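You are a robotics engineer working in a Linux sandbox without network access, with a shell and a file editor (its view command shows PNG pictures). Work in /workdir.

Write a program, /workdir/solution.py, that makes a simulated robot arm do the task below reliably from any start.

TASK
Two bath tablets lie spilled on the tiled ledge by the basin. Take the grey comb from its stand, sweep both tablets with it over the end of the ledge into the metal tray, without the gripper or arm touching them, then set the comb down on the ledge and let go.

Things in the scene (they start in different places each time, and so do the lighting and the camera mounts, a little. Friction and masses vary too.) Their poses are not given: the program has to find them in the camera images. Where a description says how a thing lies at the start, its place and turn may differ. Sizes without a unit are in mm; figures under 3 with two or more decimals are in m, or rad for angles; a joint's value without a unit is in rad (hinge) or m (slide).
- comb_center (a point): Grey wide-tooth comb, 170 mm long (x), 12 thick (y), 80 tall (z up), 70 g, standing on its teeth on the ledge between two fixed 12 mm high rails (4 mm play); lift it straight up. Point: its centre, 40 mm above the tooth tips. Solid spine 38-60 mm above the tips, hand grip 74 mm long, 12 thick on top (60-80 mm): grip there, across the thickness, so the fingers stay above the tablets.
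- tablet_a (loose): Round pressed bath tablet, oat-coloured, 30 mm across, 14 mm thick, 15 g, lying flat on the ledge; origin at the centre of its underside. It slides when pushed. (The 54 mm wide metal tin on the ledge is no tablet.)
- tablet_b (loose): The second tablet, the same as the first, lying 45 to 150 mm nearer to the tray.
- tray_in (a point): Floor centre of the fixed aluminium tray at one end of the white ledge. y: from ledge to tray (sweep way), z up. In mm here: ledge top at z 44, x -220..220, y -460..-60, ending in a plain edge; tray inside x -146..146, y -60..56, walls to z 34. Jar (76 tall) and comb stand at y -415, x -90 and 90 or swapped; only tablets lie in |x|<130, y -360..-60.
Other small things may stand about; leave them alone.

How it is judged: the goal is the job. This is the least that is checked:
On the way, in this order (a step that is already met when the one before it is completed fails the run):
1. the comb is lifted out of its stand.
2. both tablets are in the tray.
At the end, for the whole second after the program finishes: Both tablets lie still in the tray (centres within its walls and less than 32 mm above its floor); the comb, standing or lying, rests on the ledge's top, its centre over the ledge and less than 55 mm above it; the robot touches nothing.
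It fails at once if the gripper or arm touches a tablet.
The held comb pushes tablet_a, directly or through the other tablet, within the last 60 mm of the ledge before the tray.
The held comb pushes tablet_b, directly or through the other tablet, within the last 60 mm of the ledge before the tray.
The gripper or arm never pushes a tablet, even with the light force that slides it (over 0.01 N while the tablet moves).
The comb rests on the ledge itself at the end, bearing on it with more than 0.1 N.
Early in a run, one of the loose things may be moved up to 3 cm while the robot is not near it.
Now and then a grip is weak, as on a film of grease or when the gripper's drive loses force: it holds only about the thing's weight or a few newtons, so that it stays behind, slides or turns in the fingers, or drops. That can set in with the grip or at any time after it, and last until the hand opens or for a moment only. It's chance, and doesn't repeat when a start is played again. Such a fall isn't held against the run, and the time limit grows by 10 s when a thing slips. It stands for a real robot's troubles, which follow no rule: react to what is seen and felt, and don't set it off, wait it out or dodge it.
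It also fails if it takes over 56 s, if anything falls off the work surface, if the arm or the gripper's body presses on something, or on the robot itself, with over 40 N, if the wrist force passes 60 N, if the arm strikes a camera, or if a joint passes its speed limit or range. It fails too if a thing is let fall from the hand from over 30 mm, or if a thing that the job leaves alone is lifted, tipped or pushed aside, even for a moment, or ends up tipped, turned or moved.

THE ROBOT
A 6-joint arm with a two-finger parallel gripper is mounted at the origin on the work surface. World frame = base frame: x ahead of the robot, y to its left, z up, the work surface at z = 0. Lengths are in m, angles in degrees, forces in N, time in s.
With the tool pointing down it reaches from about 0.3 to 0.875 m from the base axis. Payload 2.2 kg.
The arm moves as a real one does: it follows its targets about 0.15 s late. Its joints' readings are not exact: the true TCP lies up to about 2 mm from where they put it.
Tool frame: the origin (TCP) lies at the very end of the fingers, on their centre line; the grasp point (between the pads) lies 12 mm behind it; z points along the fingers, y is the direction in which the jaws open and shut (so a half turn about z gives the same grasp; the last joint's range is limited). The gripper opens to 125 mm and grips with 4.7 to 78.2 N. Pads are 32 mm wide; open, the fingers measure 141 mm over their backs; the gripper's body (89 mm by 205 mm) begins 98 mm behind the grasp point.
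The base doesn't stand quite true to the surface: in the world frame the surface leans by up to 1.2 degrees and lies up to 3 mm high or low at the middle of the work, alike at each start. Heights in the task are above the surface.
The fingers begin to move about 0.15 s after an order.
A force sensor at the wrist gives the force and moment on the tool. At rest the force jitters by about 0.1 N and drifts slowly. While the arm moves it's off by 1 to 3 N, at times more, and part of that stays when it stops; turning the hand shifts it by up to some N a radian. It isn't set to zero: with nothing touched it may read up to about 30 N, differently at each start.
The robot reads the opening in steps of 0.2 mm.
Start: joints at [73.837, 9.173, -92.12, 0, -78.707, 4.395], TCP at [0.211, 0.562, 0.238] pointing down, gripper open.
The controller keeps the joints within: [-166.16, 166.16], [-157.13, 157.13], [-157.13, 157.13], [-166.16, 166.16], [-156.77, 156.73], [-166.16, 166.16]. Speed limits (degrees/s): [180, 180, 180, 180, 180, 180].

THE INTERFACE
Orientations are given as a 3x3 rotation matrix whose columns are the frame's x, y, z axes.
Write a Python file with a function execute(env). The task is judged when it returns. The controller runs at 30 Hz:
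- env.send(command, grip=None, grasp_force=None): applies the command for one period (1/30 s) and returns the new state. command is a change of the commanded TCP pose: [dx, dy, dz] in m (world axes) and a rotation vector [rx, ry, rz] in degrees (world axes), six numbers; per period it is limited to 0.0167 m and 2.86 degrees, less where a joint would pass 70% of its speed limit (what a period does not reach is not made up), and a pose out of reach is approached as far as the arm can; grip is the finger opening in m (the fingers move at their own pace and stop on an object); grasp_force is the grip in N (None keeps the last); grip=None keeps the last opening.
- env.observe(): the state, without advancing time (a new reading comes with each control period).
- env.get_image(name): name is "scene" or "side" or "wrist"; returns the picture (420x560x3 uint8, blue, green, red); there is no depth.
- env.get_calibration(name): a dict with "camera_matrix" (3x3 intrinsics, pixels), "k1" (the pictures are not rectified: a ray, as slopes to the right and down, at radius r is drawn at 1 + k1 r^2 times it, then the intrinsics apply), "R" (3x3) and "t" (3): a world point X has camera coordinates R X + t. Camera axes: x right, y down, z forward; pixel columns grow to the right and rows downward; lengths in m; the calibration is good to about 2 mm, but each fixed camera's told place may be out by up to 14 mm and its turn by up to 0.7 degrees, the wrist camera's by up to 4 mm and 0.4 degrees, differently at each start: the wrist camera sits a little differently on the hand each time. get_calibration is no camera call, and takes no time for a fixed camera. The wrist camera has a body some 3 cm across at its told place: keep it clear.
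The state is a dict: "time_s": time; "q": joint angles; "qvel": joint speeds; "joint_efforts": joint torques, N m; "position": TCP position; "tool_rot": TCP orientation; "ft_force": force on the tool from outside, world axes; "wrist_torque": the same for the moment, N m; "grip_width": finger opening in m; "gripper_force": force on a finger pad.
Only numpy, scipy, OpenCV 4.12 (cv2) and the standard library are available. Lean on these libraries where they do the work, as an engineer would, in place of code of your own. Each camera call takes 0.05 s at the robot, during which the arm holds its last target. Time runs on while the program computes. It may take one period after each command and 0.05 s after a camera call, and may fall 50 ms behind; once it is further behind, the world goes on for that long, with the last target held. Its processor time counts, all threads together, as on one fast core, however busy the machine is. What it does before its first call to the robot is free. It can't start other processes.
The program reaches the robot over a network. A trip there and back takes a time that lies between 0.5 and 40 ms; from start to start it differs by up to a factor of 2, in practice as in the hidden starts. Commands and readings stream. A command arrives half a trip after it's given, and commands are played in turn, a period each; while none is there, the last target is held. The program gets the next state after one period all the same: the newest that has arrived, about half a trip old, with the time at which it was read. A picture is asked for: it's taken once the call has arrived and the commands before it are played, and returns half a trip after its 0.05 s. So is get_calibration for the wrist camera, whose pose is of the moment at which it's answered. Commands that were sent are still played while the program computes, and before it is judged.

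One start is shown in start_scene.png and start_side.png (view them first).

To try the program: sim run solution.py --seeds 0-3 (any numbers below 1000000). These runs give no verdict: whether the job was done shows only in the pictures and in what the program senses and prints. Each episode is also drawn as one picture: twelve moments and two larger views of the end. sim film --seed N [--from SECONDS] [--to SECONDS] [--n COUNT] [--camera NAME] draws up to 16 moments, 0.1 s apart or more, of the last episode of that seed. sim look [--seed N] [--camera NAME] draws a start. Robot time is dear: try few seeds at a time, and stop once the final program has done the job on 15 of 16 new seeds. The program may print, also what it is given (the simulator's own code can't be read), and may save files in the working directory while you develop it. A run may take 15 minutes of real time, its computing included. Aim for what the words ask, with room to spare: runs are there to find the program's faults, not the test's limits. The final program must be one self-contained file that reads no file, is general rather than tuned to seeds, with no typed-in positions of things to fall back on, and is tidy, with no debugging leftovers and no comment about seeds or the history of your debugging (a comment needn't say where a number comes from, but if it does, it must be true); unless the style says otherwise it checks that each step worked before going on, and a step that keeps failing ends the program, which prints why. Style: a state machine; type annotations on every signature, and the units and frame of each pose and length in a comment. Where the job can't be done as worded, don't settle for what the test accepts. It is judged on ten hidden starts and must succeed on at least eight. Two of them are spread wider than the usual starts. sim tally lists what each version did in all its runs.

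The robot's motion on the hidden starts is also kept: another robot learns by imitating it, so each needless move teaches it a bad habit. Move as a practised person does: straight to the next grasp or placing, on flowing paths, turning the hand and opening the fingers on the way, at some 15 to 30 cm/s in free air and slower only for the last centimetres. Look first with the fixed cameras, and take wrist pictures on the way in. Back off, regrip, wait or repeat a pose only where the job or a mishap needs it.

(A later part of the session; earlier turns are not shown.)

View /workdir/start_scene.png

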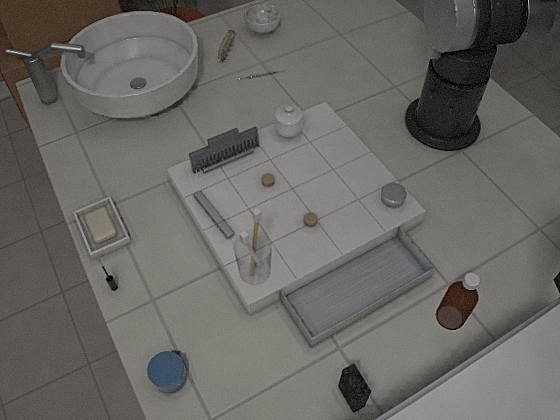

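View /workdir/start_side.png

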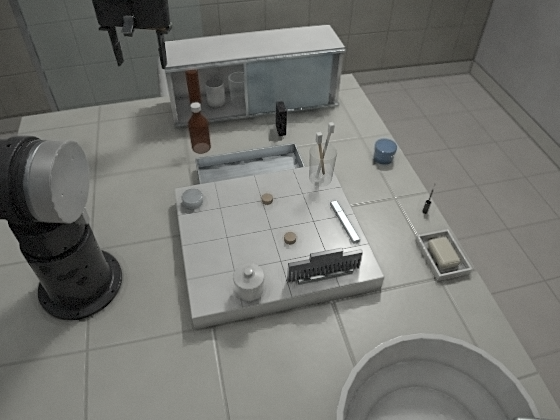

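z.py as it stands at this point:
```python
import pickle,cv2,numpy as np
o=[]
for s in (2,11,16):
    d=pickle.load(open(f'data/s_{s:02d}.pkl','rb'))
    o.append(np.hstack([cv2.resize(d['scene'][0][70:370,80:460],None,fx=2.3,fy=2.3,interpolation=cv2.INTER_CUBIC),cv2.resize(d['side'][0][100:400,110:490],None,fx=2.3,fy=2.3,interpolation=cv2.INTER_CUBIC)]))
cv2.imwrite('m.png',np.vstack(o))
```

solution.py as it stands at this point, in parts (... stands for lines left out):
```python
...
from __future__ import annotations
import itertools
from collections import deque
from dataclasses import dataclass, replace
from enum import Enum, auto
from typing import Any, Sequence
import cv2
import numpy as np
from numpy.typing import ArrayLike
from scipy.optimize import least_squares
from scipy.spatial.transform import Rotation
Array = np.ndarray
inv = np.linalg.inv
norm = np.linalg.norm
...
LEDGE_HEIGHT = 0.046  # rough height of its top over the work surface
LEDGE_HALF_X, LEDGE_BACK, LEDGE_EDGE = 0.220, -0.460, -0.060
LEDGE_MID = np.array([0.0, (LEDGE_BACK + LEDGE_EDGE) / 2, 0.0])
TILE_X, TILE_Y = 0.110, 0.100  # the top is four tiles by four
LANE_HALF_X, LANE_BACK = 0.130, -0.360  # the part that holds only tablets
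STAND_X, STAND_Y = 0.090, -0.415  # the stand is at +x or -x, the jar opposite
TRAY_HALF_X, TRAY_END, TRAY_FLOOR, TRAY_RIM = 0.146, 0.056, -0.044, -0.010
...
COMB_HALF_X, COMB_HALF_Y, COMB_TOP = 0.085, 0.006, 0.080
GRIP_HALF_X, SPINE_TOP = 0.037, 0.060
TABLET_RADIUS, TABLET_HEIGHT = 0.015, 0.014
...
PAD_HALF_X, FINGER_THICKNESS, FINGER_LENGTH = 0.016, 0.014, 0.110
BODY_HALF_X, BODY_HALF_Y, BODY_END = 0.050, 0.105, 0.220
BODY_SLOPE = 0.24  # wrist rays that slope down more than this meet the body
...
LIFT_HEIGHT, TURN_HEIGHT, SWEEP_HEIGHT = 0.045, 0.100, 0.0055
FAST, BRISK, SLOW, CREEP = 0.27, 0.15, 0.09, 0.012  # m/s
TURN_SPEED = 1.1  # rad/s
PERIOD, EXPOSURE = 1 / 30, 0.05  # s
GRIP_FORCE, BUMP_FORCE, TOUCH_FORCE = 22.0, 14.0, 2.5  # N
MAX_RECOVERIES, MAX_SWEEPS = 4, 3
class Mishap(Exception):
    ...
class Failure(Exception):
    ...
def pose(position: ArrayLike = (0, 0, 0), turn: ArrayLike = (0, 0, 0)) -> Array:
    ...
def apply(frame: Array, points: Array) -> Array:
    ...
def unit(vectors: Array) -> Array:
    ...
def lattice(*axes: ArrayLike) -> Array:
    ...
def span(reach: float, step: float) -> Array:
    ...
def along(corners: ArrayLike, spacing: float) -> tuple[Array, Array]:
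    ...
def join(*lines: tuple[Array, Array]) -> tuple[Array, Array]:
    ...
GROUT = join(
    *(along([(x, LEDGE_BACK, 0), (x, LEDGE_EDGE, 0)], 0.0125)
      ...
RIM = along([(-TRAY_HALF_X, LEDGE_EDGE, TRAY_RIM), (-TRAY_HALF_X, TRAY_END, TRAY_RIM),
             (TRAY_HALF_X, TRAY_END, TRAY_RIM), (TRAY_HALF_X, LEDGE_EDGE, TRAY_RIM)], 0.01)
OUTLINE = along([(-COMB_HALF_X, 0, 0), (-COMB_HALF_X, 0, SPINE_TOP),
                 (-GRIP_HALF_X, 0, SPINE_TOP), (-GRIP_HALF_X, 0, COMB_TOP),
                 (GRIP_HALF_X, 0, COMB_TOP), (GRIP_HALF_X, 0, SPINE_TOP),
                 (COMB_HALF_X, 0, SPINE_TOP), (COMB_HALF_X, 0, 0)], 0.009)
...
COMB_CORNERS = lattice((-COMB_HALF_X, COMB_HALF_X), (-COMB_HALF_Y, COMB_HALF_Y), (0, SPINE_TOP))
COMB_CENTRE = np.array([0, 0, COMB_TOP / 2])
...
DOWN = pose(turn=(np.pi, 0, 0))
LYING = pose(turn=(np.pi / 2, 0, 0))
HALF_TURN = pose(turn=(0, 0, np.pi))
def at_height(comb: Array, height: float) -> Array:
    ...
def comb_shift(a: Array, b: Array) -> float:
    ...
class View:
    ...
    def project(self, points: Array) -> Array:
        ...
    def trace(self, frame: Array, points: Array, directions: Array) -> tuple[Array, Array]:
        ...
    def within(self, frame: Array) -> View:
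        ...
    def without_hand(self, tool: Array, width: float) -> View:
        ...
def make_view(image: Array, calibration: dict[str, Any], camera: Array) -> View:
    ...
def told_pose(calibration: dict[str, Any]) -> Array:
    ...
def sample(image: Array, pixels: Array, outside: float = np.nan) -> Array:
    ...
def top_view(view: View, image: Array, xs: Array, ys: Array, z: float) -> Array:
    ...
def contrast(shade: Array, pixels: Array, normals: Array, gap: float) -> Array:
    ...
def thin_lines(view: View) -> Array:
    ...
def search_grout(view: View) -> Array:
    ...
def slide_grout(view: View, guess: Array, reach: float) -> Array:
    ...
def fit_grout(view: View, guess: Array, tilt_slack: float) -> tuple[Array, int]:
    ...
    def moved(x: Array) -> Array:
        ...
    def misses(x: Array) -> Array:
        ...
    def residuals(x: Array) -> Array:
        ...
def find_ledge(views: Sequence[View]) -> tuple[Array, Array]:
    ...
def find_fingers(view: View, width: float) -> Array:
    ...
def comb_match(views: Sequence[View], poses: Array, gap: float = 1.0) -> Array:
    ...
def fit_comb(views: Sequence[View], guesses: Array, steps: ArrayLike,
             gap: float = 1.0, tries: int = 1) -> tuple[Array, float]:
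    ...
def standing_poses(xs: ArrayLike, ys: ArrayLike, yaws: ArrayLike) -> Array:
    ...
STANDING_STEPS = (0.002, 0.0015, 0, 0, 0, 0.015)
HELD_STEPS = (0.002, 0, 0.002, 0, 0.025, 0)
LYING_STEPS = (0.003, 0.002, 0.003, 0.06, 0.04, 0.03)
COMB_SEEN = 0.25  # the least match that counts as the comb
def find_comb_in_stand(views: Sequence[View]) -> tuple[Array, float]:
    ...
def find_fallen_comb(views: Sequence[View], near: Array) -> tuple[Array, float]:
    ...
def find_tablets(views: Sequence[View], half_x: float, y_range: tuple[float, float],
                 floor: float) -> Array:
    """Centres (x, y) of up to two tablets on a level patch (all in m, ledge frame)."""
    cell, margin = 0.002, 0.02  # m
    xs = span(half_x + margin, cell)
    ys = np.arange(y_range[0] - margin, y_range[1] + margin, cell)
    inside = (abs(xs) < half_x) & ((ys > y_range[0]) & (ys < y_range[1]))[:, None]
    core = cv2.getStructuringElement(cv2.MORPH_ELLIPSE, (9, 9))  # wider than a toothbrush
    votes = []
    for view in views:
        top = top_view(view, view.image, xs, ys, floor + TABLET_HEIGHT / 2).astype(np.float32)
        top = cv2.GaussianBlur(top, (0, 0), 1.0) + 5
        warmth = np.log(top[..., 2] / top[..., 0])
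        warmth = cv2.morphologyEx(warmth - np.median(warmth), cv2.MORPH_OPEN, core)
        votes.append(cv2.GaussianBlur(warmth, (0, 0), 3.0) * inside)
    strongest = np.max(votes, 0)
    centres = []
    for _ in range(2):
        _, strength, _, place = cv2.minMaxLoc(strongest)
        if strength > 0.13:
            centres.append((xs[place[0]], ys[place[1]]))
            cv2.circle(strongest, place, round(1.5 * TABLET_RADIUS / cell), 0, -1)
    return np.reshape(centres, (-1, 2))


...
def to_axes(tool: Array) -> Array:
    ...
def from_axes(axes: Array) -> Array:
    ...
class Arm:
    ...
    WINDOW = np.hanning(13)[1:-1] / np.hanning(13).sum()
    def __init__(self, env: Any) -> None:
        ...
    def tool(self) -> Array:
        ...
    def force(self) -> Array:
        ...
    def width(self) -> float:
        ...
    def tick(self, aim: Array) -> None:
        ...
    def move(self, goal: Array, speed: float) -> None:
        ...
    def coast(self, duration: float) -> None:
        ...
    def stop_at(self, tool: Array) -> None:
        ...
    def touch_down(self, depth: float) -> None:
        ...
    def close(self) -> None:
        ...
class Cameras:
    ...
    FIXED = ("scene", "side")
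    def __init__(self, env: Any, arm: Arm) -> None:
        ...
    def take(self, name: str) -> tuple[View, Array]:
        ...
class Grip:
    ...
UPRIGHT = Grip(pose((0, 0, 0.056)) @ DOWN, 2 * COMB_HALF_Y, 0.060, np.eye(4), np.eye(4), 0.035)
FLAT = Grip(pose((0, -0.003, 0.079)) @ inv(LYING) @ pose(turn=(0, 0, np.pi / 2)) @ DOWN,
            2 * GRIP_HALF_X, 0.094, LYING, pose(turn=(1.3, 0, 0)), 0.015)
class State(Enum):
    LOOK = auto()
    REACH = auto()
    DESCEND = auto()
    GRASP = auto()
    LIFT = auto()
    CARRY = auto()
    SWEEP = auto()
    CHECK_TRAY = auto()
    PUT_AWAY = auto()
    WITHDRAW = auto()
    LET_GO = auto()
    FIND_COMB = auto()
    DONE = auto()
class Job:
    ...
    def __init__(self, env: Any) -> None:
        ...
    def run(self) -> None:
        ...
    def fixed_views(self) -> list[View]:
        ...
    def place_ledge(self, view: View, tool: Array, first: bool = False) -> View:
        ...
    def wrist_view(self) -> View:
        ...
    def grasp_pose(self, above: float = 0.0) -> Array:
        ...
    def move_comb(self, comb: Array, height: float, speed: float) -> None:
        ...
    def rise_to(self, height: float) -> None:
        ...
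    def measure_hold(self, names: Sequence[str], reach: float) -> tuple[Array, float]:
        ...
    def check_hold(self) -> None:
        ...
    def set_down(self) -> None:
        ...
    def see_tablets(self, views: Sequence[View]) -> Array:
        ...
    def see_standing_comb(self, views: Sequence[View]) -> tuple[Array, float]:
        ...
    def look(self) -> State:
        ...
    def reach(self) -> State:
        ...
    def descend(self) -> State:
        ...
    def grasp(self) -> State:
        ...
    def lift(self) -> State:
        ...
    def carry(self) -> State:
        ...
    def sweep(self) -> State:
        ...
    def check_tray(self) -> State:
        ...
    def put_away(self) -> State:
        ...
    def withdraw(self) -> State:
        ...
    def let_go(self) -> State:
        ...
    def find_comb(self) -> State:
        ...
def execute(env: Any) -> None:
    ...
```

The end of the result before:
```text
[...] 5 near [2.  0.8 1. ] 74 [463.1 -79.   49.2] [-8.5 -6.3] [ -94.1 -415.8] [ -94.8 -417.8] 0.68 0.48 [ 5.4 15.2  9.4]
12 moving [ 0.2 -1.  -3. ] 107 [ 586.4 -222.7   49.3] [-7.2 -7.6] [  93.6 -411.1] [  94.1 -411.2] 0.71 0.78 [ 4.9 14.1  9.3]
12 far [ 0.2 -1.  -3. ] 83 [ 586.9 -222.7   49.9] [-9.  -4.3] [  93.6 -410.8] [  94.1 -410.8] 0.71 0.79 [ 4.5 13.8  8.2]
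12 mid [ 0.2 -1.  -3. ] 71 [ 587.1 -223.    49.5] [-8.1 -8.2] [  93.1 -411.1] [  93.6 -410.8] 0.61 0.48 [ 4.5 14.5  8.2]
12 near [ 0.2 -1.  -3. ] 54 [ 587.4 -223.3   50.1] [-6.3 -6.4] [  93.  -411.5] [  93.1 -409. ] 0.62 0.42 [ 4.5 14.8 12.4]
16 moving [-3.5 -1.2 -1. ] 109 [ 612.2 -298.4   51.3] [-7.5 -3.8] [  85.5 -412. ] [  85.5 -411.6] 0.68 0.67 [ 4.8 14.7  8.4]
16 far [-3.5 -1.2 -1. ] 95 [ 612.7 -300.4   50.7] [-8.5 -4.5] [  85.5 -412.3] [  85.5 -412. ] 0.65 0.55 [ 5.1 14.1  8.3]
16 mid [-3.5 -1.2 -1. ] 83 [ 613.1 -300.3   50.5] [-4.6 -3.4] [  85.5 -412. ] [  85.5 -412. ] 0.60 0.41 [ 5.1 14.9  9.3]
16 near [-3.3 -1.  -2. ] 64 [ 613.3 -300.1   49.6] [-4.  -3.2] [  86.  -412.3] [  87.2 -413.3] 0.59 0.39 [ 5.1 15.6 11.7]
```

```bash
cd /workdir; cat > t5.py <<'E'
from solution import *
import pickle,time
np.set_printoptions(precision=2,suppress=True,linewidth=200)
mv=lambda im,c: make_view(im,c,told_pose(c))
o=[]
for s in range(20):
    d=pickle.load(open(f'data/s_{s:02d}.pkl','rb'))
    vs=[mv(*d[c]) for c in ('scene','side')]
    vs=[v.within(L) for v,L in zip(vs,find_ledge(vs))]
    T=find_tablets(vs,.13,(-.375,-.06),0)
    xs=span(.15,.002);ys=np.arange(-.395,.08,.002);X,Y=np.meshgrid(xs,ys)
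    print(s,end=' ')
    for v in vs:
        raw=top_view(v,v.image,xs,ys,.007); top=cv2.GaussianBlur(raw.astype(np.float32),(0,0),1)+5
        w=np.log(top[...,2]/top[...,0]); 
        w=cv2.morphologyEx(w,cv2.MORPH_OPEN,cv2.getStructuringElement(cv2.MORPH_ELLIPSE,(9,9)))
        w=cv2.morphologyEx(cv2.GaussianBlur(w,(0,0),3),cv2.MORPH_TOPHAT,np.ones((27,27)))
        g=-np.log(top[...,0]);g=cv2.morphologyEx(g,cv2.MORPH_OPEN,cv2.getStructuringElement(cv2.MORPH_ELLIPSE,(9,9)))
        g=cv2.morphologyEx(cv2.GaussianBlur(g,(0,0),3),cv2.MORPH_TOPHAT,np.ones((27,27)))
        D=[np.hypot(X-t[0],Y-t[1]) for t in T]
        bg=(np.min(D,0)>.025)&(abs(X)<.13)&(Y>-.375)
        pk=np.array([w[k<.008].max() for k in D])
        print(pk,np.array([g[k<.008].max() for k in D]),'bg %.3f tray %.3f'%(w[bg&(Y<-.06)].max(),w[bg&(Y>-.06)&(Y<.03)].max()),end='  |  ')
        if pk.min()<.16:o.append(cv2.resize(raw[::-1],None,fx=2,fy=2))
    print()
cv2.imwrite('m.png',np.hstack(o))
E
python3 t5.py
```

View /workdir/m.png

```text
0 [0.17 0.17] [0.34 0.34] bg 0.043 tray 0.004  |  [0.16 0.16] [0.36 0.36] bg 0.041 tray 0.003  |  
1 [0.21 0.21] [0.41 0.4 ] bg 0.034 tray 0.005  |  [0.17 0.16] [0.38 0.34] bg 0.051 tray 0.006  |  
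2 [0.24 0.23] [0.48 0.46] bg 0.050 tray 0.002  |  [0.13 0.09] [0.35 0.24] bg 0.028 tray 0.005  |  
3 [0.21 0.21] [0.42 0.42] bg 0.048 tray 0.003  |  [0.11 0.1 ] [0.32 0.3 ] bg 0.036 tray 0.004  |  
4 [0.19 0.19] [0.38 0.37] bg 0.048 tray 0.004  |  [0.16 0.15] [0.32 0.31] bg 0.056 tray 0.002  |  
5 [0.22 0.21] [0.46 0.47] bg 0.032 tray 0.003  |  [0.16 0.16] [0.36 0.39] bg 0.046 tray 0.006  |  
6 [0.18 0.17] [0.35 0.36] bg 0.029 tray 0.011  |  [0.18 0.17] [0.43 0.37] bg 0.040 tray 0.004  |  
7 [0.2 0.2] [0.38 0.41] bg 0.041 tray 0.003  |  [0.15 0.14] [0.36 0.35] bg 0.050 tray 0.005  |  
8 [0.14 0.09] [0.34 0.28] bg 0.040 tray 0.002  |  [0.16 0.15] [0.34 0.33] bg 0.039 tray 0.004  |  
9 [0.21 0.21] [0.45 0.46] bg 0.040 tray 0.007  |  [0.15 0.15] [0.35 0.36] bg 0.043 tray 0.004  |  
10 [0.18 0.18] [0.4  0.37] bg 0.050 tray 0.004  |  [0.12 0.11] [0.31 0.3 ] bg 0.039 tray 0.004  |  
11 [0.21 0.19] [0.39 0.37] bg 0.038 tray 0.003  |  [0.14 0.14] [0.31 0.31] bg 0.041 tray 0.004  |  
12 [0.19 0.13] [0.48 0.37] bg 0.058 tray 0.005  |  [0.18 0.18] [0.41 0.4 ] bg 0.043 tray 0.002  |  
13 [0.23 0.23] [0.47 0.45] bg 0.049 tray 0.002  |  [0.14 0.15] [0.3  0.37] bg 0.038 tray 0.004  |  
14 [0.19 0.18] [0.39 0.36] bg 0.042 tray 0.006  |  [0.17 0.17] [0.41 0.39] bg 0.053 tray 0.008  |  
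15 [0.2  0.19] [0.37 0.39] bg 0.048 tray 0.005  |  [0.18 0.17] [0.34 0.38] bg 0.052 tray 0.004  |  
16 [0.09 0.13] [0.21 0.3 ] bg 0.040 tray 0.020  |  [0.18 0.18] [0.39 0.38] bg 0.037 tray 0.005  |  
17 [0.23 0.22] [0.48 0.43] bg 0.064 tray 0.006  |  [0.18 0.18] [0.41 0.39] bg 0.040 tray 0.008  |  
18 [0.21 0.2 ] [0.43 0.36] bg 0.040 tray 0.005  |  [0.19 0.19] [0.39 0.35] bg 0.039 tray 0.004  |  
19 [0.12 0.18] [0.33 0.41] bg 0.036 tray 0.005  |  [0.19 0.18] [0.44 0.42] bg 0.047 tray 0.004  |
```

```text
read_image /workdir/m.png failed: ret.returncode=1, ret.stderr=b'convert: the picture is 4228x476 pixels; each side may be at most 4096\n'
```

```bash
cd /workdir; python3 - <<'E'
s=open('solution.py').read()
s=s.replace("""        warmth = cv2.morphologyEx(warmth - np.median(warmth), cv2.MORPH_OPEN, core)
        votes.append(cv2.GaussianBlur(warmth, (0, 0), 3.0) * inside)
""","""        warmth = cv2.GaussianBlur(cv2.morphologyEx(warmth, cv2.MORPH_OPEN, core), (0, 0), 3.0)
        votes.append(cv2.morphologyEx(warmth, cv2.MORPH_TOPHAT, np.ones((27, 27))) * inside)
""").replace("strength > 0.13","strength > 0.06").replace("round(1.5 * TABLET_RADIUS / cell)","round(1.9 * TABLET_RADIUS / cell)")
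open('solution.py','w').write(s)
E
mkdir -p r; cat > tail.py <<'E'

import pickle, os
np.set_printoptions(precision=1,suppress=True,linewidth=200)
_exec=execute
def _v(m): return np.r_[m[:3,3]*1e3,Rotation.from_matrix(m[:3,:3]).as_rotvec(degrees=True)]
class Rec:
    def __init__(s,e): s.e=e; s.log=[]; s.pics=[]; s.st=''; s.t0=0; s.job=None
    def send(s,c,g,f):
        g,f=FAULT(s,g,f)
        st=s.e.send(c,g,f); s.log.append((s.st,c,g,st)); return st
    def observe(s): return s.e.observe()
    def get_calibration(s,n): return s.e.get_calibration(n)
    def get_image(s,n): return s.e.get_image(n)
def FAULT(s,g,f): return g,f
def execute(env):
    r=Rec(env); now=lambda: env.observe()['time_s']
    for st in State:
        n=st.name.lower()
        if hasattr(Job,n):
            def w(self,f=getattr(Job,n),n=n):
                r.st=n; r.t0=now(); r.job=self; k=len(r.log)
                try: return f(self)
                finally:
                    F=np.array([l[3]['ft_force'] for l in r.log[k:]] or [[0,0,0]])
                    print('%5.2f %-10s'%(r.t0,n),'comb',_v(self.comb),'tab',self.tablets.ravel()*1e3,'w %.1f'%(self.arm.width*1e3),'dF',abs(F-F[0]).max(0))
            setattr(Job,n,w)
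    def mh(self,names,reach,f=Job.measure_hold):
        h,m=f(self,names,reach); print('      hold',names,_v(inv(self.hold)@h),'%.2f shift %.1f'%(m,comb_shift(h,self.hold)*1e3)); return h,m
    Job.measure_hold=mh
    def pl(self,v,t,first=False,f=Job.place_ledge):
        L=self.ledge; o=f(self,v,t,first); print('      ledge: tool',(inv(self.ledge)@t)[:3,3]*1e3,'change',((inv(self.ledge)-inv(L))@t)[:3,3]*1e3,'n',self.ledge[:2,2]*1e3); return o
    Job.place_ledge=pl
    def tk(self,n,f=Cameras.take):
        v,t=f(self,n); j=r.job; r.pics.append(dict(st=r.st,t=now(),name=n,im=v.image,cal=self.calibration[n],cam=v.camera,tool=t,w=self.arm.width,L=j.ledge,hold=j.hold,comb=j.comb)); return v,t
    Cameras.take=tk
    g=globals()
    def fc(*a,f=fit_comb,**k):
        c,m=f(*a,**k)
        if r.st in('withdraw','find_comb'): print('      fit',_v(c),'%.2f'%m)
        return c,m
    g['fit_comb']=fc
    def ft(v,a,b,z,f=find_tablets):
        o=f(v,a,b,z)
        if z<0: print('      in tray',o.ravel()*1e3)
        return o
    g['find_tablets']=ft
    try: _exec(r)
    finally:
        fn='r/%03d.pkl'%len(os.listdir('r')); print(fn); pickle.dump((r.log,r.pics),open(fn,'wb'))
E
cat solution.py tail.py > dev.py; sim run dev.py --seeds 5; sim run dev.py --seeds 16
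```

```text
seed 5: ran (13.77 s, 0.67 s of it while the program computed)
  peaks (forces smoothed over 0.04 s; joint_speed as a share of its limit): {'wrist_N': 4.54, 'joint_speed': 0.22}
  printed:
     0.00 look       comb [ -93.  -415.2    0.     0.     0.    -6.3] tab [   0. -273.  -18. -167.] w 125.1 dF [0 0 0]
          ledge: tool [-166.6 -254.9  167.8] change [-0.9 -4.  -7.4] n [-6.5 -5.3]
     0.59 reach      comb [ -94.5 -415.4    0.     0.     0.    -6.3] tab [   0. -273.  -18. -167.] w 60.1 dF [4.  3.  2.1]
          ledge: tool [ -93.  -414.8  105.7] change [-0.7 -0.2  0.3] n [-6.5 -5.3]
     2.90 descend    comb [ -94.5 -415.4    0.     0.     0.    -6.3] tab [   0. -273.  -18. -167.] w 60.1 dF [4.  3.7 3.1]
     3.98 grasp      comb [ -94.5 -415.4    0.     0.     0.    -6.3] tab [   0. -273.  -18. -167.] w 12.0 dF [1.7 0.7 1.8]
          hold ('scene',) [ 0.5 -0.  -1.  -0.  -1.1  0. ] 0.46 shift 2.7
     4.96 lift       comb [ -94.5 -415.4    0.     0.     0.    -6.3] tab [   0. -273.  -18. -167.] w 12.0 dF [1.7 1.2 3.3]
          hold ('scene',) [ 1.5  0.   0.5 -0.  -1.4 -0. ] 0.33 shift 3.0
     5.52 carry      comb [  -9. -324.    0.    0.    0.    0.] tab [   0. -273.  -18. -167.] w 12.0 dF [2.2 1.5 1.8]
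     6.90 sweep      comb [  -9. -324.    0.    0.    0.    0.] tab [   0. -273.  -18. -167.] w 12.0 dF [2.  2.2 2. ]
          ledge: tool [ -4.9 -68.3  61.6] change [ 2.  -1.4 -0.5] n [-6.5 -5.3]
          in tray [  6. -28. -14. -48.]
     9.43 check_tray comb [  -9. -324.    0.    0.    0.    0.] tab [] w 12.0 dF [0 0 0]
     9.59 put_away   comb [  -9. -130.    0.    0.    0.    0.] tab [] w 39.2 dF [1.2 2.1 7.5]
          fit [  -7.5 -130.5   -3.    -0.9   -1.1   -1.7] 0.59
    11.36 withdraw   comb [  -9. -130.    0.    0.    0.    0.] tab [] w 60.1 dF [1.1 1.6 1.6]
    Done: the tablets are in the tray and the comb is on the ledge.
    r/000.pkl
seed 5 drawn, picture: /workdir/pics/film_26_5.png
1 run
seed 16: ran (15.9 s, 0.58 s of it while the program computed)
  peaks (forces smoothed over 0.04 s; joint_speed as a share of its limit): {'wrist_N': 8.23, 'joint_speed': 0.2}
  printed:
     0.01 look       comb [  85.5 -412.3    0.     0.     0.     5.4] tab [ -16. -181.  -26. -287.] w 125.1 dF [0 0 0]
          ledge: tool [   4.6 -248.7  166.2] change [ 3.4  0.9 -7.3] n [-6.9 -3.2]
     0.59 reach      comb [  85.5 -412.3    0.     0.     0.     4.4] tab [ -16. -181.  -26. -287.] w 60.1 dF [6.  3.1 2.2]
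          ledge: tool [  86.1 -412.1  105. ] change [-0.6 -0.4  0.5] n [-6.8 -3.2]
     3.78 descend    comb [  85.5 -412.3    0.     0.     0.     4.4] tab [ -16. -181.  -26. -287.] w 60.1 dF [5.  5.7 1.3]
     4.88 grasp      comb [  85.5 -412.3    0.     0.     0.     4.4] tab [ -16. -181.  -26. -287.] w 12.0 dF [1.5 1.2 1.1]
          hold ('scene',) [  0.  -0. -10.  -0.   0.  -0.] 0.61 shift 10.0
          hold ('scene', 'side') [ 0.5 -0.  -0.5 -0.  -0.4  0. ] 0.42 shift 1.1
     5.86 lift       comb [  85.5 -412.3    0.     0.     0.     4.4] tab [ -16. -181.  -26. -287.] w 12.0 dF [2. 1. 3.]
          hold ('scene',) [  0.  -0. -11.  -0.   0.  -0.] 0.66 shift 11.0
          hold ('scene', 'side') [ 1.   0.  -2.  -0.  -0.7  0. ] 0.48 shift 3.2
     6.93 carry      comb [ -21. -338.    0.    0.    0.    0.] tab [ -16. -181.  -26. -287.] w 12.0 dF [1.7 2.1 1.7]
     8.91 sweep      comb [ -21. -338.    0.    0.    0.    0.] tab [ -16. -181.  -26. -287.] w 12.0 dF [1.5 1.5 1.5]
          ledge: tool [-17.5 -67.4  61.4] change [ 1.4 -0.2 -0.9] n [-6.8 -3.2]
          in tray [  4. -22. -24. -24.]
    11.54 check_tray comb [ -21. -338.    0.    0.    0.    0.] tab [] w 12.0 dF [0 0 0]
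    11.71 put_away   comb [ -21. -130.    0.    0.    0.    0.] tab [] w 37.0 dF [2.5 2.4 9.1]
          fit [ -20.2 -131.    -2.3    0.     0.     0.4] 0.70
    13.51 withdraw   comb [ -21. -130.    0.    0.    0.    0.] tab [] w 60.1 dF [1.4 1.3 1.8]
    Done: the tablets are in the tray and the comb is on the ledge.
    r/001.pkl
seed 16 drawn, picture: /workdir/pics/film_27_16.png
1 run
```

View /workdir/pics/film_27_16.png

```bash
cd /workdir; cat > show.py <<'E'
from solution import *
import pickle,sys
rows=[]
for k in sys.argv[1:]:
    log,pics=pickle.load(open('r/%03d.pkl'%int(k),'rb'));o=[]
    for p in pics:
        if p['st'] in('look','reach','descend'):continue
        v=make_view(p['im'],p['cal'],p['cam']); T=inv(p['L'])@p['tool']
        if p['name']=='wrist': v=v.within(inv(T))
        v=v.without_hand(T,p['w'])
        C=T@p['hold'] if p['st'] in('lift','carry','check_tray','let_go','sweep') else p['comb']
        px=v.project(apply(C,OUTLINE[0])); z=1 if p['name']=='wrist' else 3; S=330//z
        c=(px.mean(0)-S/2).round().astype(int)
        im=(255*(v.image/255)**.7).astype(np.uint8); im[np.isnan(v.shade),0]+=40
        im=cv2.resize(cv2.getRectSubPix(im,(S,S),tuple(c+(S-1)/2)),None,fx=z,fy=z,interpolation=cv2.INTER_CUBIC)
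        for q in px: cv2.circle(im,tuple(((q-c+.5)*z).astype(int).tolist()),1,(0,0,255),-1)
        cv2.putText(im,'%s %s %s %.2f'%(k,p['st'],p['name'],comb_match([v],C[None])[0]),(3,14),0,.5,(0,255,255));rows.append(im)
while len(rows)%6: rows.append(rows[0]*0)
cv2.imwrite('m.png',np.vstack([np.hstack(rows[i:i+6]) for i in range(0,len(rows),6)]))
E
python3 show.py 0 1;  python3 -c "
import pickle,numpy as np
np.set_printoptions(precision=1,suppress=True,linewidth=200)
log,pics=pickle.load(open('r/001.pkl','rb'))
for n,c,g,s in log:
  if n in('grasp','put_away','withdraw'): print(n,'%.2f'%s['time_s'],c[:3]*1e3,s['position']*1e3,s['ft_force'],g,'%.1f %.1f'%(s['grip_width']*1e3,s['gripper_force']))
"
```

View /workdir/m.png

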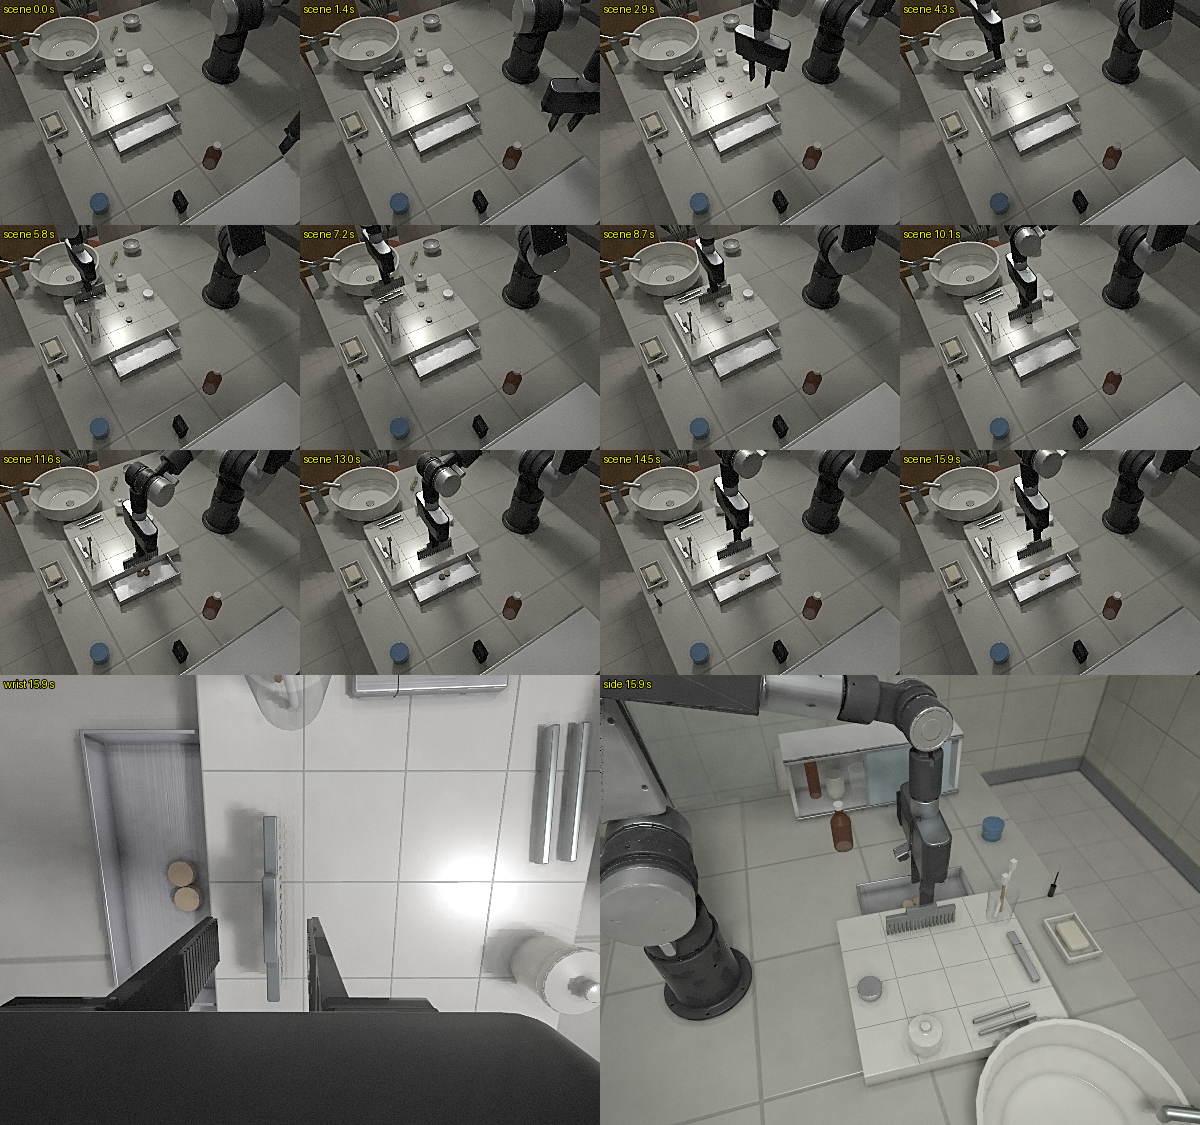

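```text
grasp 4.91 [ 0.  0. -3.] [ 613.8 -300.1  148. ] [1.6 0.3 4.3] 0.06 60.1 0.0
grasp 4.94 [ 0.   0.  -2.9] [ 613.2 -299.9  145.4] [1.3 0.6 4. ] 0.06 60.1 0.0
grasp 4.97 [ 0.   0.  -2.9] [ 612.8 -299.9  143.2] [0.6 0.6 3.9] 0.06 60.1 0.0
grasp 5.01 [ 0.   0.  -2.8] [ 613.  -300.   141.3] [0.4 0.8 3.6] 0.06 60.1 0.0
grasp 5.04 [ 0.   0.  -2.6] [ 613.5 -300.2  139.4] [1.8 0.3 4.9] 0.06 60.1 0.0
grasp 5.08 [ 0.1  0.  -2.4] [ 613.9 -300.3  137.1] [1.3 1.3 4.8] 0.06 60.1 0.0
grasp 5.11 [ 0.1  0.  -2.3] [ 613.9 -300.4  134.5] [0.8 0.9 4.9] 0.06 60.1 0.0
grasp 5.14 [ 0.1  0.  -2.2] [ 613.6 -300.3  131.6] [1.6 0.7 5.3] 0.06 60.1 0.0
grasp 5.17 [ 0.1  0.  -2.1] [ 613.3 -300.3  128.7] [0.9 0.7 5.3] 0.06 60.1 0.0
grasp 5.21 [ 0.1  0.  -2.1] [ 613.1 -300.1  125.9] [0.1 0.3 4.8] 0.06 60.1 0.0
grasp 5.24 [ 0.1  0.  -2. ] [ 613.  -300.   123.3] [0.3 0.9 4.8] 0.06 60.1 0.0
grasp 5.28 [ 0.1  0.  -1.9] [ 613.1 -300.   121. ] [0.6 0.9 3.7] 0.06 60.1 0.0
grasp 5.31 [ 0.1  0.  -1.8] [ 613.1 -300.1  118.8] [0.5 1.2 3.8] 0.06 60.1 0.0
grasp 5.34 [ 0.1  0.  -1.5] [ 613.2 -300.2  116.7] [0.4 1.4 4.7] 0.06 60.1 0.0
grasp 5.38 [ 0.   0.  -1.2] [ 613.3 -300.2  114.8] [0.2 0.5 4.3] 0.06 60.1 0.0
grasp 5.41 [ 0.   0.  -0.9] [ 613.4 -300.2  112.8] [0.6 0.3 3.5] 0.06 60.1 0.0
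grasp 5.44 [ 0.   0.  -0.5] [ 613.4 -300.2  111.1] [0.4 1.5 4.1] 0.0 60.1 0.0
grasp 5.47 [ 0.   0.  -0.3] [ 613.3 -300.2  109.5] [0.9 0.9 3.5] 0.0 60.1 0.0
grasp 5.51 [ 0.   0.  -0.1] [ 613.2 -300.2  108.2] [1.1 0.6 4.1] 0.0 60.1 0.0
grasp 5.54 [ 0.  0. -0.] [ 613.2 -300.2  107.3] [0.7 0.9 4.2] 0.0 60.1 0.0
grasp 5.69 [0. 0. 0.] [ 613.7 -300.4  106.1] [1.  0.9 4.6] 0.0 36.6 0.0
grasp 5.72 [0. 0. 0.] [ 613.8 -300.4  106.2] [1.1 0.9 4.7] 0.0 27.8 0.0
grasp 5.76 [0. 0. 0.] [ 613.9 -300.4  106.2] [1.  0.7 4.7] 0.0 18.9 0.0
grasp 5.79 [0. 0. 0.] [ 613.8 -300.4  106.2] [1.  0.9 4.3] 0.0 12.0 21.8
grasp 5.83 [0. 0. 0.] [ 613.9 -300.4  106.2] [1.  0.9 4.6] 0.0 12.0 22.0
grasp 5.86 [0. 0. 0.] [ 613.9 -300.4  106.2] [1.  0.9 4.7] 0.0 12.0 22.0
put_away 11.74 [-0.  -0.1  0. ] [522.5  49.3 112.3] [0.8 0.9 3.6] 0.0 12.0 22.0
put_away 11.78 [-0.  -0.3  0. ] [522.5  49.3 112.3] [1.  1.1 3.4] 0.0 12.0 22.0
put_away 11.81 [-0.  -0.7  0. ] [522.5  49.3 112.4] [0.9 1.  3.6] 0.0 12.0 22.0
put_away 11.84 [-0.1 -1.3  0. ] [522.4  49.3 112.3] [0.9 0.9 3.5] 0.0 12.0 22.0
put_away 11.88 [-0.1 -2.   0. ] [522.5  49.3 112.4] [1.  0.9 3.6] 0.0 12.0 22.0
put_away 11.91 [-0.2 -2.9  0. ] [522.4  49.3 112.3] [0.9 1.6 3.7] 0.0 12.0 22.0
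put_away 11.94 [-0.2 -3.6  0. ] [522.5  48.9 112.4] [0.7 2.8 3.4] 0.0 12.0 22.0
put_away 11.97 [-0.3 -4.2  0. ] [522.6  47.8 112.4] [0.6 2.5 3. ] 0.0 12.0 22.0
put_away 12.01 [-0.3 -4.6  0.1] [522.8  45.9 112.5] [0.6 2.3 3.1] 0.0 12.0 22.0
put_away 12.04 [-0.3 -4.8  0.1] [523.   43.2 112.8] [0.3 2.5 3.8] 0.0 12.0 22.0
put_away 12.07 [-0.3 -4.9  0.1] [523.1  39.9 113.1] [0.8 3.3 3.6] 0.0 12.0 22.0
put_away 12.11 [-0.3 -4.9  0.1] [522.9  35.9 113.2] [1.3 2.2 3.9] 0.0 12.0 22.0
put_away 12.14 [-0.3 -4.9  0.1] [522.5  31.4 113.2] [0.6 1.5 3.6] 0.0 12.0 22.0
put_away 12.18 [-0.3 -4.8  0. ] [522.1  26.7 113.2] [-0.5  1.4  3.5] 0.0 12.0 22.0
put_away 12.21 [-0.3 -4.6 -0.1] [521.5  21.8 113.1] [0.1 1.3 4.1] 0.0 12.0 22.0
put_away 12.24 [-0.3 -4.2 -0.2] [521.1  16.8 113. ] [0.1 2.4 4.2] 0.0 12.0 22.0
put_away 12.28 [-0.2 -3.6 -0.3] [520.7  11.8 113.1] [0.7 1.1 4.7] 0.0 12.0 22.0
put_away 12.31 [-0.2 -2.9 -0.4] [520.4   6.9 113.1] [0.7 0.4 4. ] 0.0 12.0 22.0
put_away 12.34 [-0.1 -2.  -0.4] [520.    2.3 113. ] [0.9 0.5 4.7] 0.0 12.0 22.0
put_away 12.38 [-0.1 -1.3 -0.4] [519.5  -1.9 112.8] [-0.2  0.   4.2] 0.0 12.0 22.0
put_away 12.41 [-0.  -0.7 -0.3] [519.1  -5.5 112.6] [ 0.1 -0.1  4. ] 0.0 12.0 22.0
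put_away 12.44 [-0.  -0.3 -0.2] [518.6  -8.5 112.2] [-0.1 -0.1  3.7] 0.0 12.0 22.0
put_away 12.47 [-0.  -0.1 -0.2] [518.1 -10.7 111.9] [ 0.4 -0.4  3.8] 0.0 12.0 22.0
put_away 12.51 [ 0.   0.  -0.1] [517.8 -12.3 111.5] [ 0.5 -0.5  3.6] 0.0 12.0 22.0
put_away 12.54 [ 0.   0.  -0.2] [517.8 -13.2 111.3] [0.7 0.  3.7] 0.0 12.0 22.0
put_away 12.57 [ 0.   0.  -0.2] [518.  -13.6 111.2] [0.9 0.6 3.6] 0.0 12.0 22.0
put_away 12.61 [ 0.   0.  -0.3] [518.2 -13.8 111.1] [0.3 0.9 3.3] 0.0 12.0 22.0
put_away 12.64 [ 0.   0.  -0.3] [518.4 -13.8 111.1] [0.7 1.  3.5] 0.0 12.0 22.0
put_away 12.68 [ 0.   0.  -0.4] [518.5 -13.8 111. ] [0.9 0.8 3.4] 0.0 12.0 22.0
put_away 12.71 [ 0.   0.  -0.4] [518.7 -13.7 110.8] [1.  1.3 3.4] 0.0 12.0 22.0
put_away 12.74 [ 0.   0.  -0.4] [518.8 -13.7 110.6] [1.  1.1 3.6] 0.0 12.0 22.0
put_away 12.78 [ 0.   0.  -0.4] [518.8 -13.7 110.2] [1.1 0.6 3.4] 0.0 12.0 22.0
put_away 12.81 [ 0.   0.  -0.4] [518.7 -13.7 109.7] [0.8 0.9 3.3] 0.0 12.0 22.0
put_away 12.84 [ 0.   0.  -0.4] [518.6 -13.7 109.2] [0.6 0.9 3.5] 0.0 12.0 22.0
put_away 12.88 [ 0.   0.  -0.4] [518.5 -13.7 108.7] [0.3 1.4 3.6] 0.0 12.0 22.0
put_away 12.91 [ 0.   0.  -0.4] [518.5 -13.7 108.2] [0.7 1.7 3.5] 0.0 12.0 22.0
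put_away 12.94 [ 0.   0.  -0.4] [518.6 -13.8 108. ] [-0.2  0.7  4.9] 0.0 12.0 22.0
put_away 12.97 [ 0.   0.  -0.4] [518.9 -13.8 108. ] [0.5 1.4 8.2] 0.0 12.0 22.0
put_away 13.01 [0.  0.  2.8] [518.9 -13.8 108. ] [-0.9  1.5 11.3] 0.018000000000000002 12.0 22.0
put_away 13.04 [0. 0. 0.] [518.9 -13.8 108. ] [-1.2  1.3 12.7] 0.018000000000000002 12.0 22.0
put_away 13.07 [0. 0. 0.] [518.9 -13.8 108. ] [-1.3  1.5 12.6] 0.018000000000000002 12.0 22.0
put_away 13.11 [0. 0. 0.] [518.9 -13.7 108. ] [-1.2  1.3 12.5] 0.018000000000000002 12.0 22.0
put_away 13.14 [0. 0. 0.] [518.9 -13.8 107.9] [-1.7  0.7  6.6] 0.018000000000000002 12.2 0.0
put_away 13.18 [0. 0. 0.] [519.2 -13.7 107.4] [3.1 0.6 4.2] 0.018000000000000002 15.0 0.0
put_away 13.21 [0. 0. 0.] [518.1 -13.7 106.8] [-0.4  1.3  3.8] 0.018000000000000002 16.5 0.0
put_away 13.24 [0. 0. 0.] [517.9 -13.7 106.7] [0.2 1.2 3.8] 0.018000000000000002 17.3 0.0
put_away 13.28 [0. 0. 0.] [518.6 -13.7 107.1] [1.  1.4 4.1] 0.06 17.7 0.0
put_away 13.31 [0. 0. 0.] [519.1 -13.8 107.5] [1.7 1.  4.9] 0.06 17.7 0.0
put_away 13.34 [0. 0. 0.] [518.9 -13.8 107.5] [0.9 0.8 5. ] 0.06 17.9 0.0
put_away 13.38 [0. 0. 0.] [518.4 -13.8 107.2] [0.1 1.3 4.4] 0.06 17.9 0.0
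put_away 13.41 [0. 0. 0.] [518.1 -13.9 107.1] [0.4 1.2 4. ] 0.06 18.3 0.0
put_away 13.44 [0. 0. 0.] [518.2 -13.9 107.3] [0.9 1.3 4.4] 0.06 22.5 0.0
put_away 13.47 [0. 0. 0.] [518.4 -14.  107.5] [1.2 1.2 4.9] 0.06 29.2 0.0
put_away 13.51 [0. 0. 0.] [518.5 -14.  107.7] [1.2 1.  4.7] 0.06 37.0 0.0
withdraw 13.54 [-0.  -0.   0.1] [518.4 -14.  107.6] [1.3 1.  4.6] 0.06 45.7 0.0
withdraw 13.57 [-0.  -0.   0.3] [518.1 -14.  107.6] [1.  0.8 4.7] 0.06 52.8 0.0
withdraw 13.61 [-0.  -0.   0.7] [518.1 -14.  107.6] [0.8 1.  4.8] 0.06 56.5 0.0
withdraw 13.64 [-0.  -0.   1.3] [518.1 -14.  107.7] [0.9 1.  4.8] 0.06 58.3 0.0
withdraw 13.68 [-0. -0.  2.] [518.  -14.  107.9] [1.4 1.2 4.6] 0.06 59.1 0.0
withdraw 13.71 [-0.  -0.   2.8] [517.6 -14.1 108.1] [1.2 0.9 4.6] 0.06 59.5 0.0
withdraw 13.74 [-0.  -0.   3.6] [517.  -14.1 108.6] [0.9 0.8 4.3] 0.06 59.7 0.0
withdraw 13.78 [-0.  -0.   4.2] [516.5 -14.1 109.7] [1.  1.1 3.8] 0.06 59.9 0.0
withdraw 13.81 [-0.  -0.   4.6] [516.3 -14.1 111.6] [0.9 1.3 3.4] 0.06 59.9 0.0
withdraw 13.84 [-0.  -0.   4.8] [516.4 -14.2 114.3] [1.4 1.  3.2] 0.06 59.9 0.0
withdraw 13.88 [-0.  -0.   4.8] [516.7 -14.2 117.8] [1.  0.8 4. ] 0.06 60.1 0.0
withdraw 13.91 [-0.  -0.   4.8] [517.2 -14.1 122. ] [1.5 0.4 4.4] 0.06 60.1 0.0
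withdraw 13.94 [-0.  -0.   4.8] [517.6 -14.1 126.5] [1.2 0.2 3.4] 0.06 60.1 0.0
withdraw 13.97 [-0.  -0.   4.8] [518.1 -14.1 131.3] [0.6 0.6 3.3] 0.06 60.1 0.0
withdraw 14.01 [-0.  -0.   4.8] [518.4 -14.1 136.2] [0.7 1.8 2.8] 0.06 60.1 0.0
withdraw 14.04 [-0.  -0.   4.6] [518.6 -14.1 141.1] [1.  1.5 3.5] 0.06 60.1 0.0
withdraw 14.07 [-0.  -0.   4.2] [518.7 -14.1 146. ] [0.8 1.  4.8] 0.06 60.1 0.0
withdraw 14.11 [-0.  -0.   3.6] [518.8 -14.1 150.7] [0.6 0.1 4.9] 0.06 60.1 0.0
withdraw 14.14 [-0.  -0.   2.8] [518.8 -14.1 155.4] [-0.1 -0.4  4.6] 0.06 60.1 0.0
withdraw 14.18 [-0. -0.  2.] [518.9 -14.1 159.8] [1.4 2.  4.3] 0.06 60.1 0.0
withdraw 14.21 [-0.  -0.   1.3] [519.  -14.1 163.8] [1.4 1.5 6. ] 0.06 60.1 0.0
withdraw 14.24 [-0.  -0.   0.7] [519.2 -14.1 167.3] [1.5 1.7 5.8] 0.06 60.1 0.0
withdraw 14.28 [-0.  -0.   0.3] [519.3 -14.1 170.2] [0.7 0.9 5.2] 0.06 60.1 0.0
withdraw 14.31 [-0.  -0.   0.1] [519.2 -14.1 172.3] [0.7 1.1 5.1] 0.06 60.1 0.0
withdraw 14.34 [0. 0. 0.] [519.1 -14.2 173.7] [1.  1.5 5.5] 0.06 60.1 0.0
withdraw 14.38 [0. 0. 0.] [518.8 -14.2 174.6] [1.  1.3 5.1] 0.06 60.1 0.0
```

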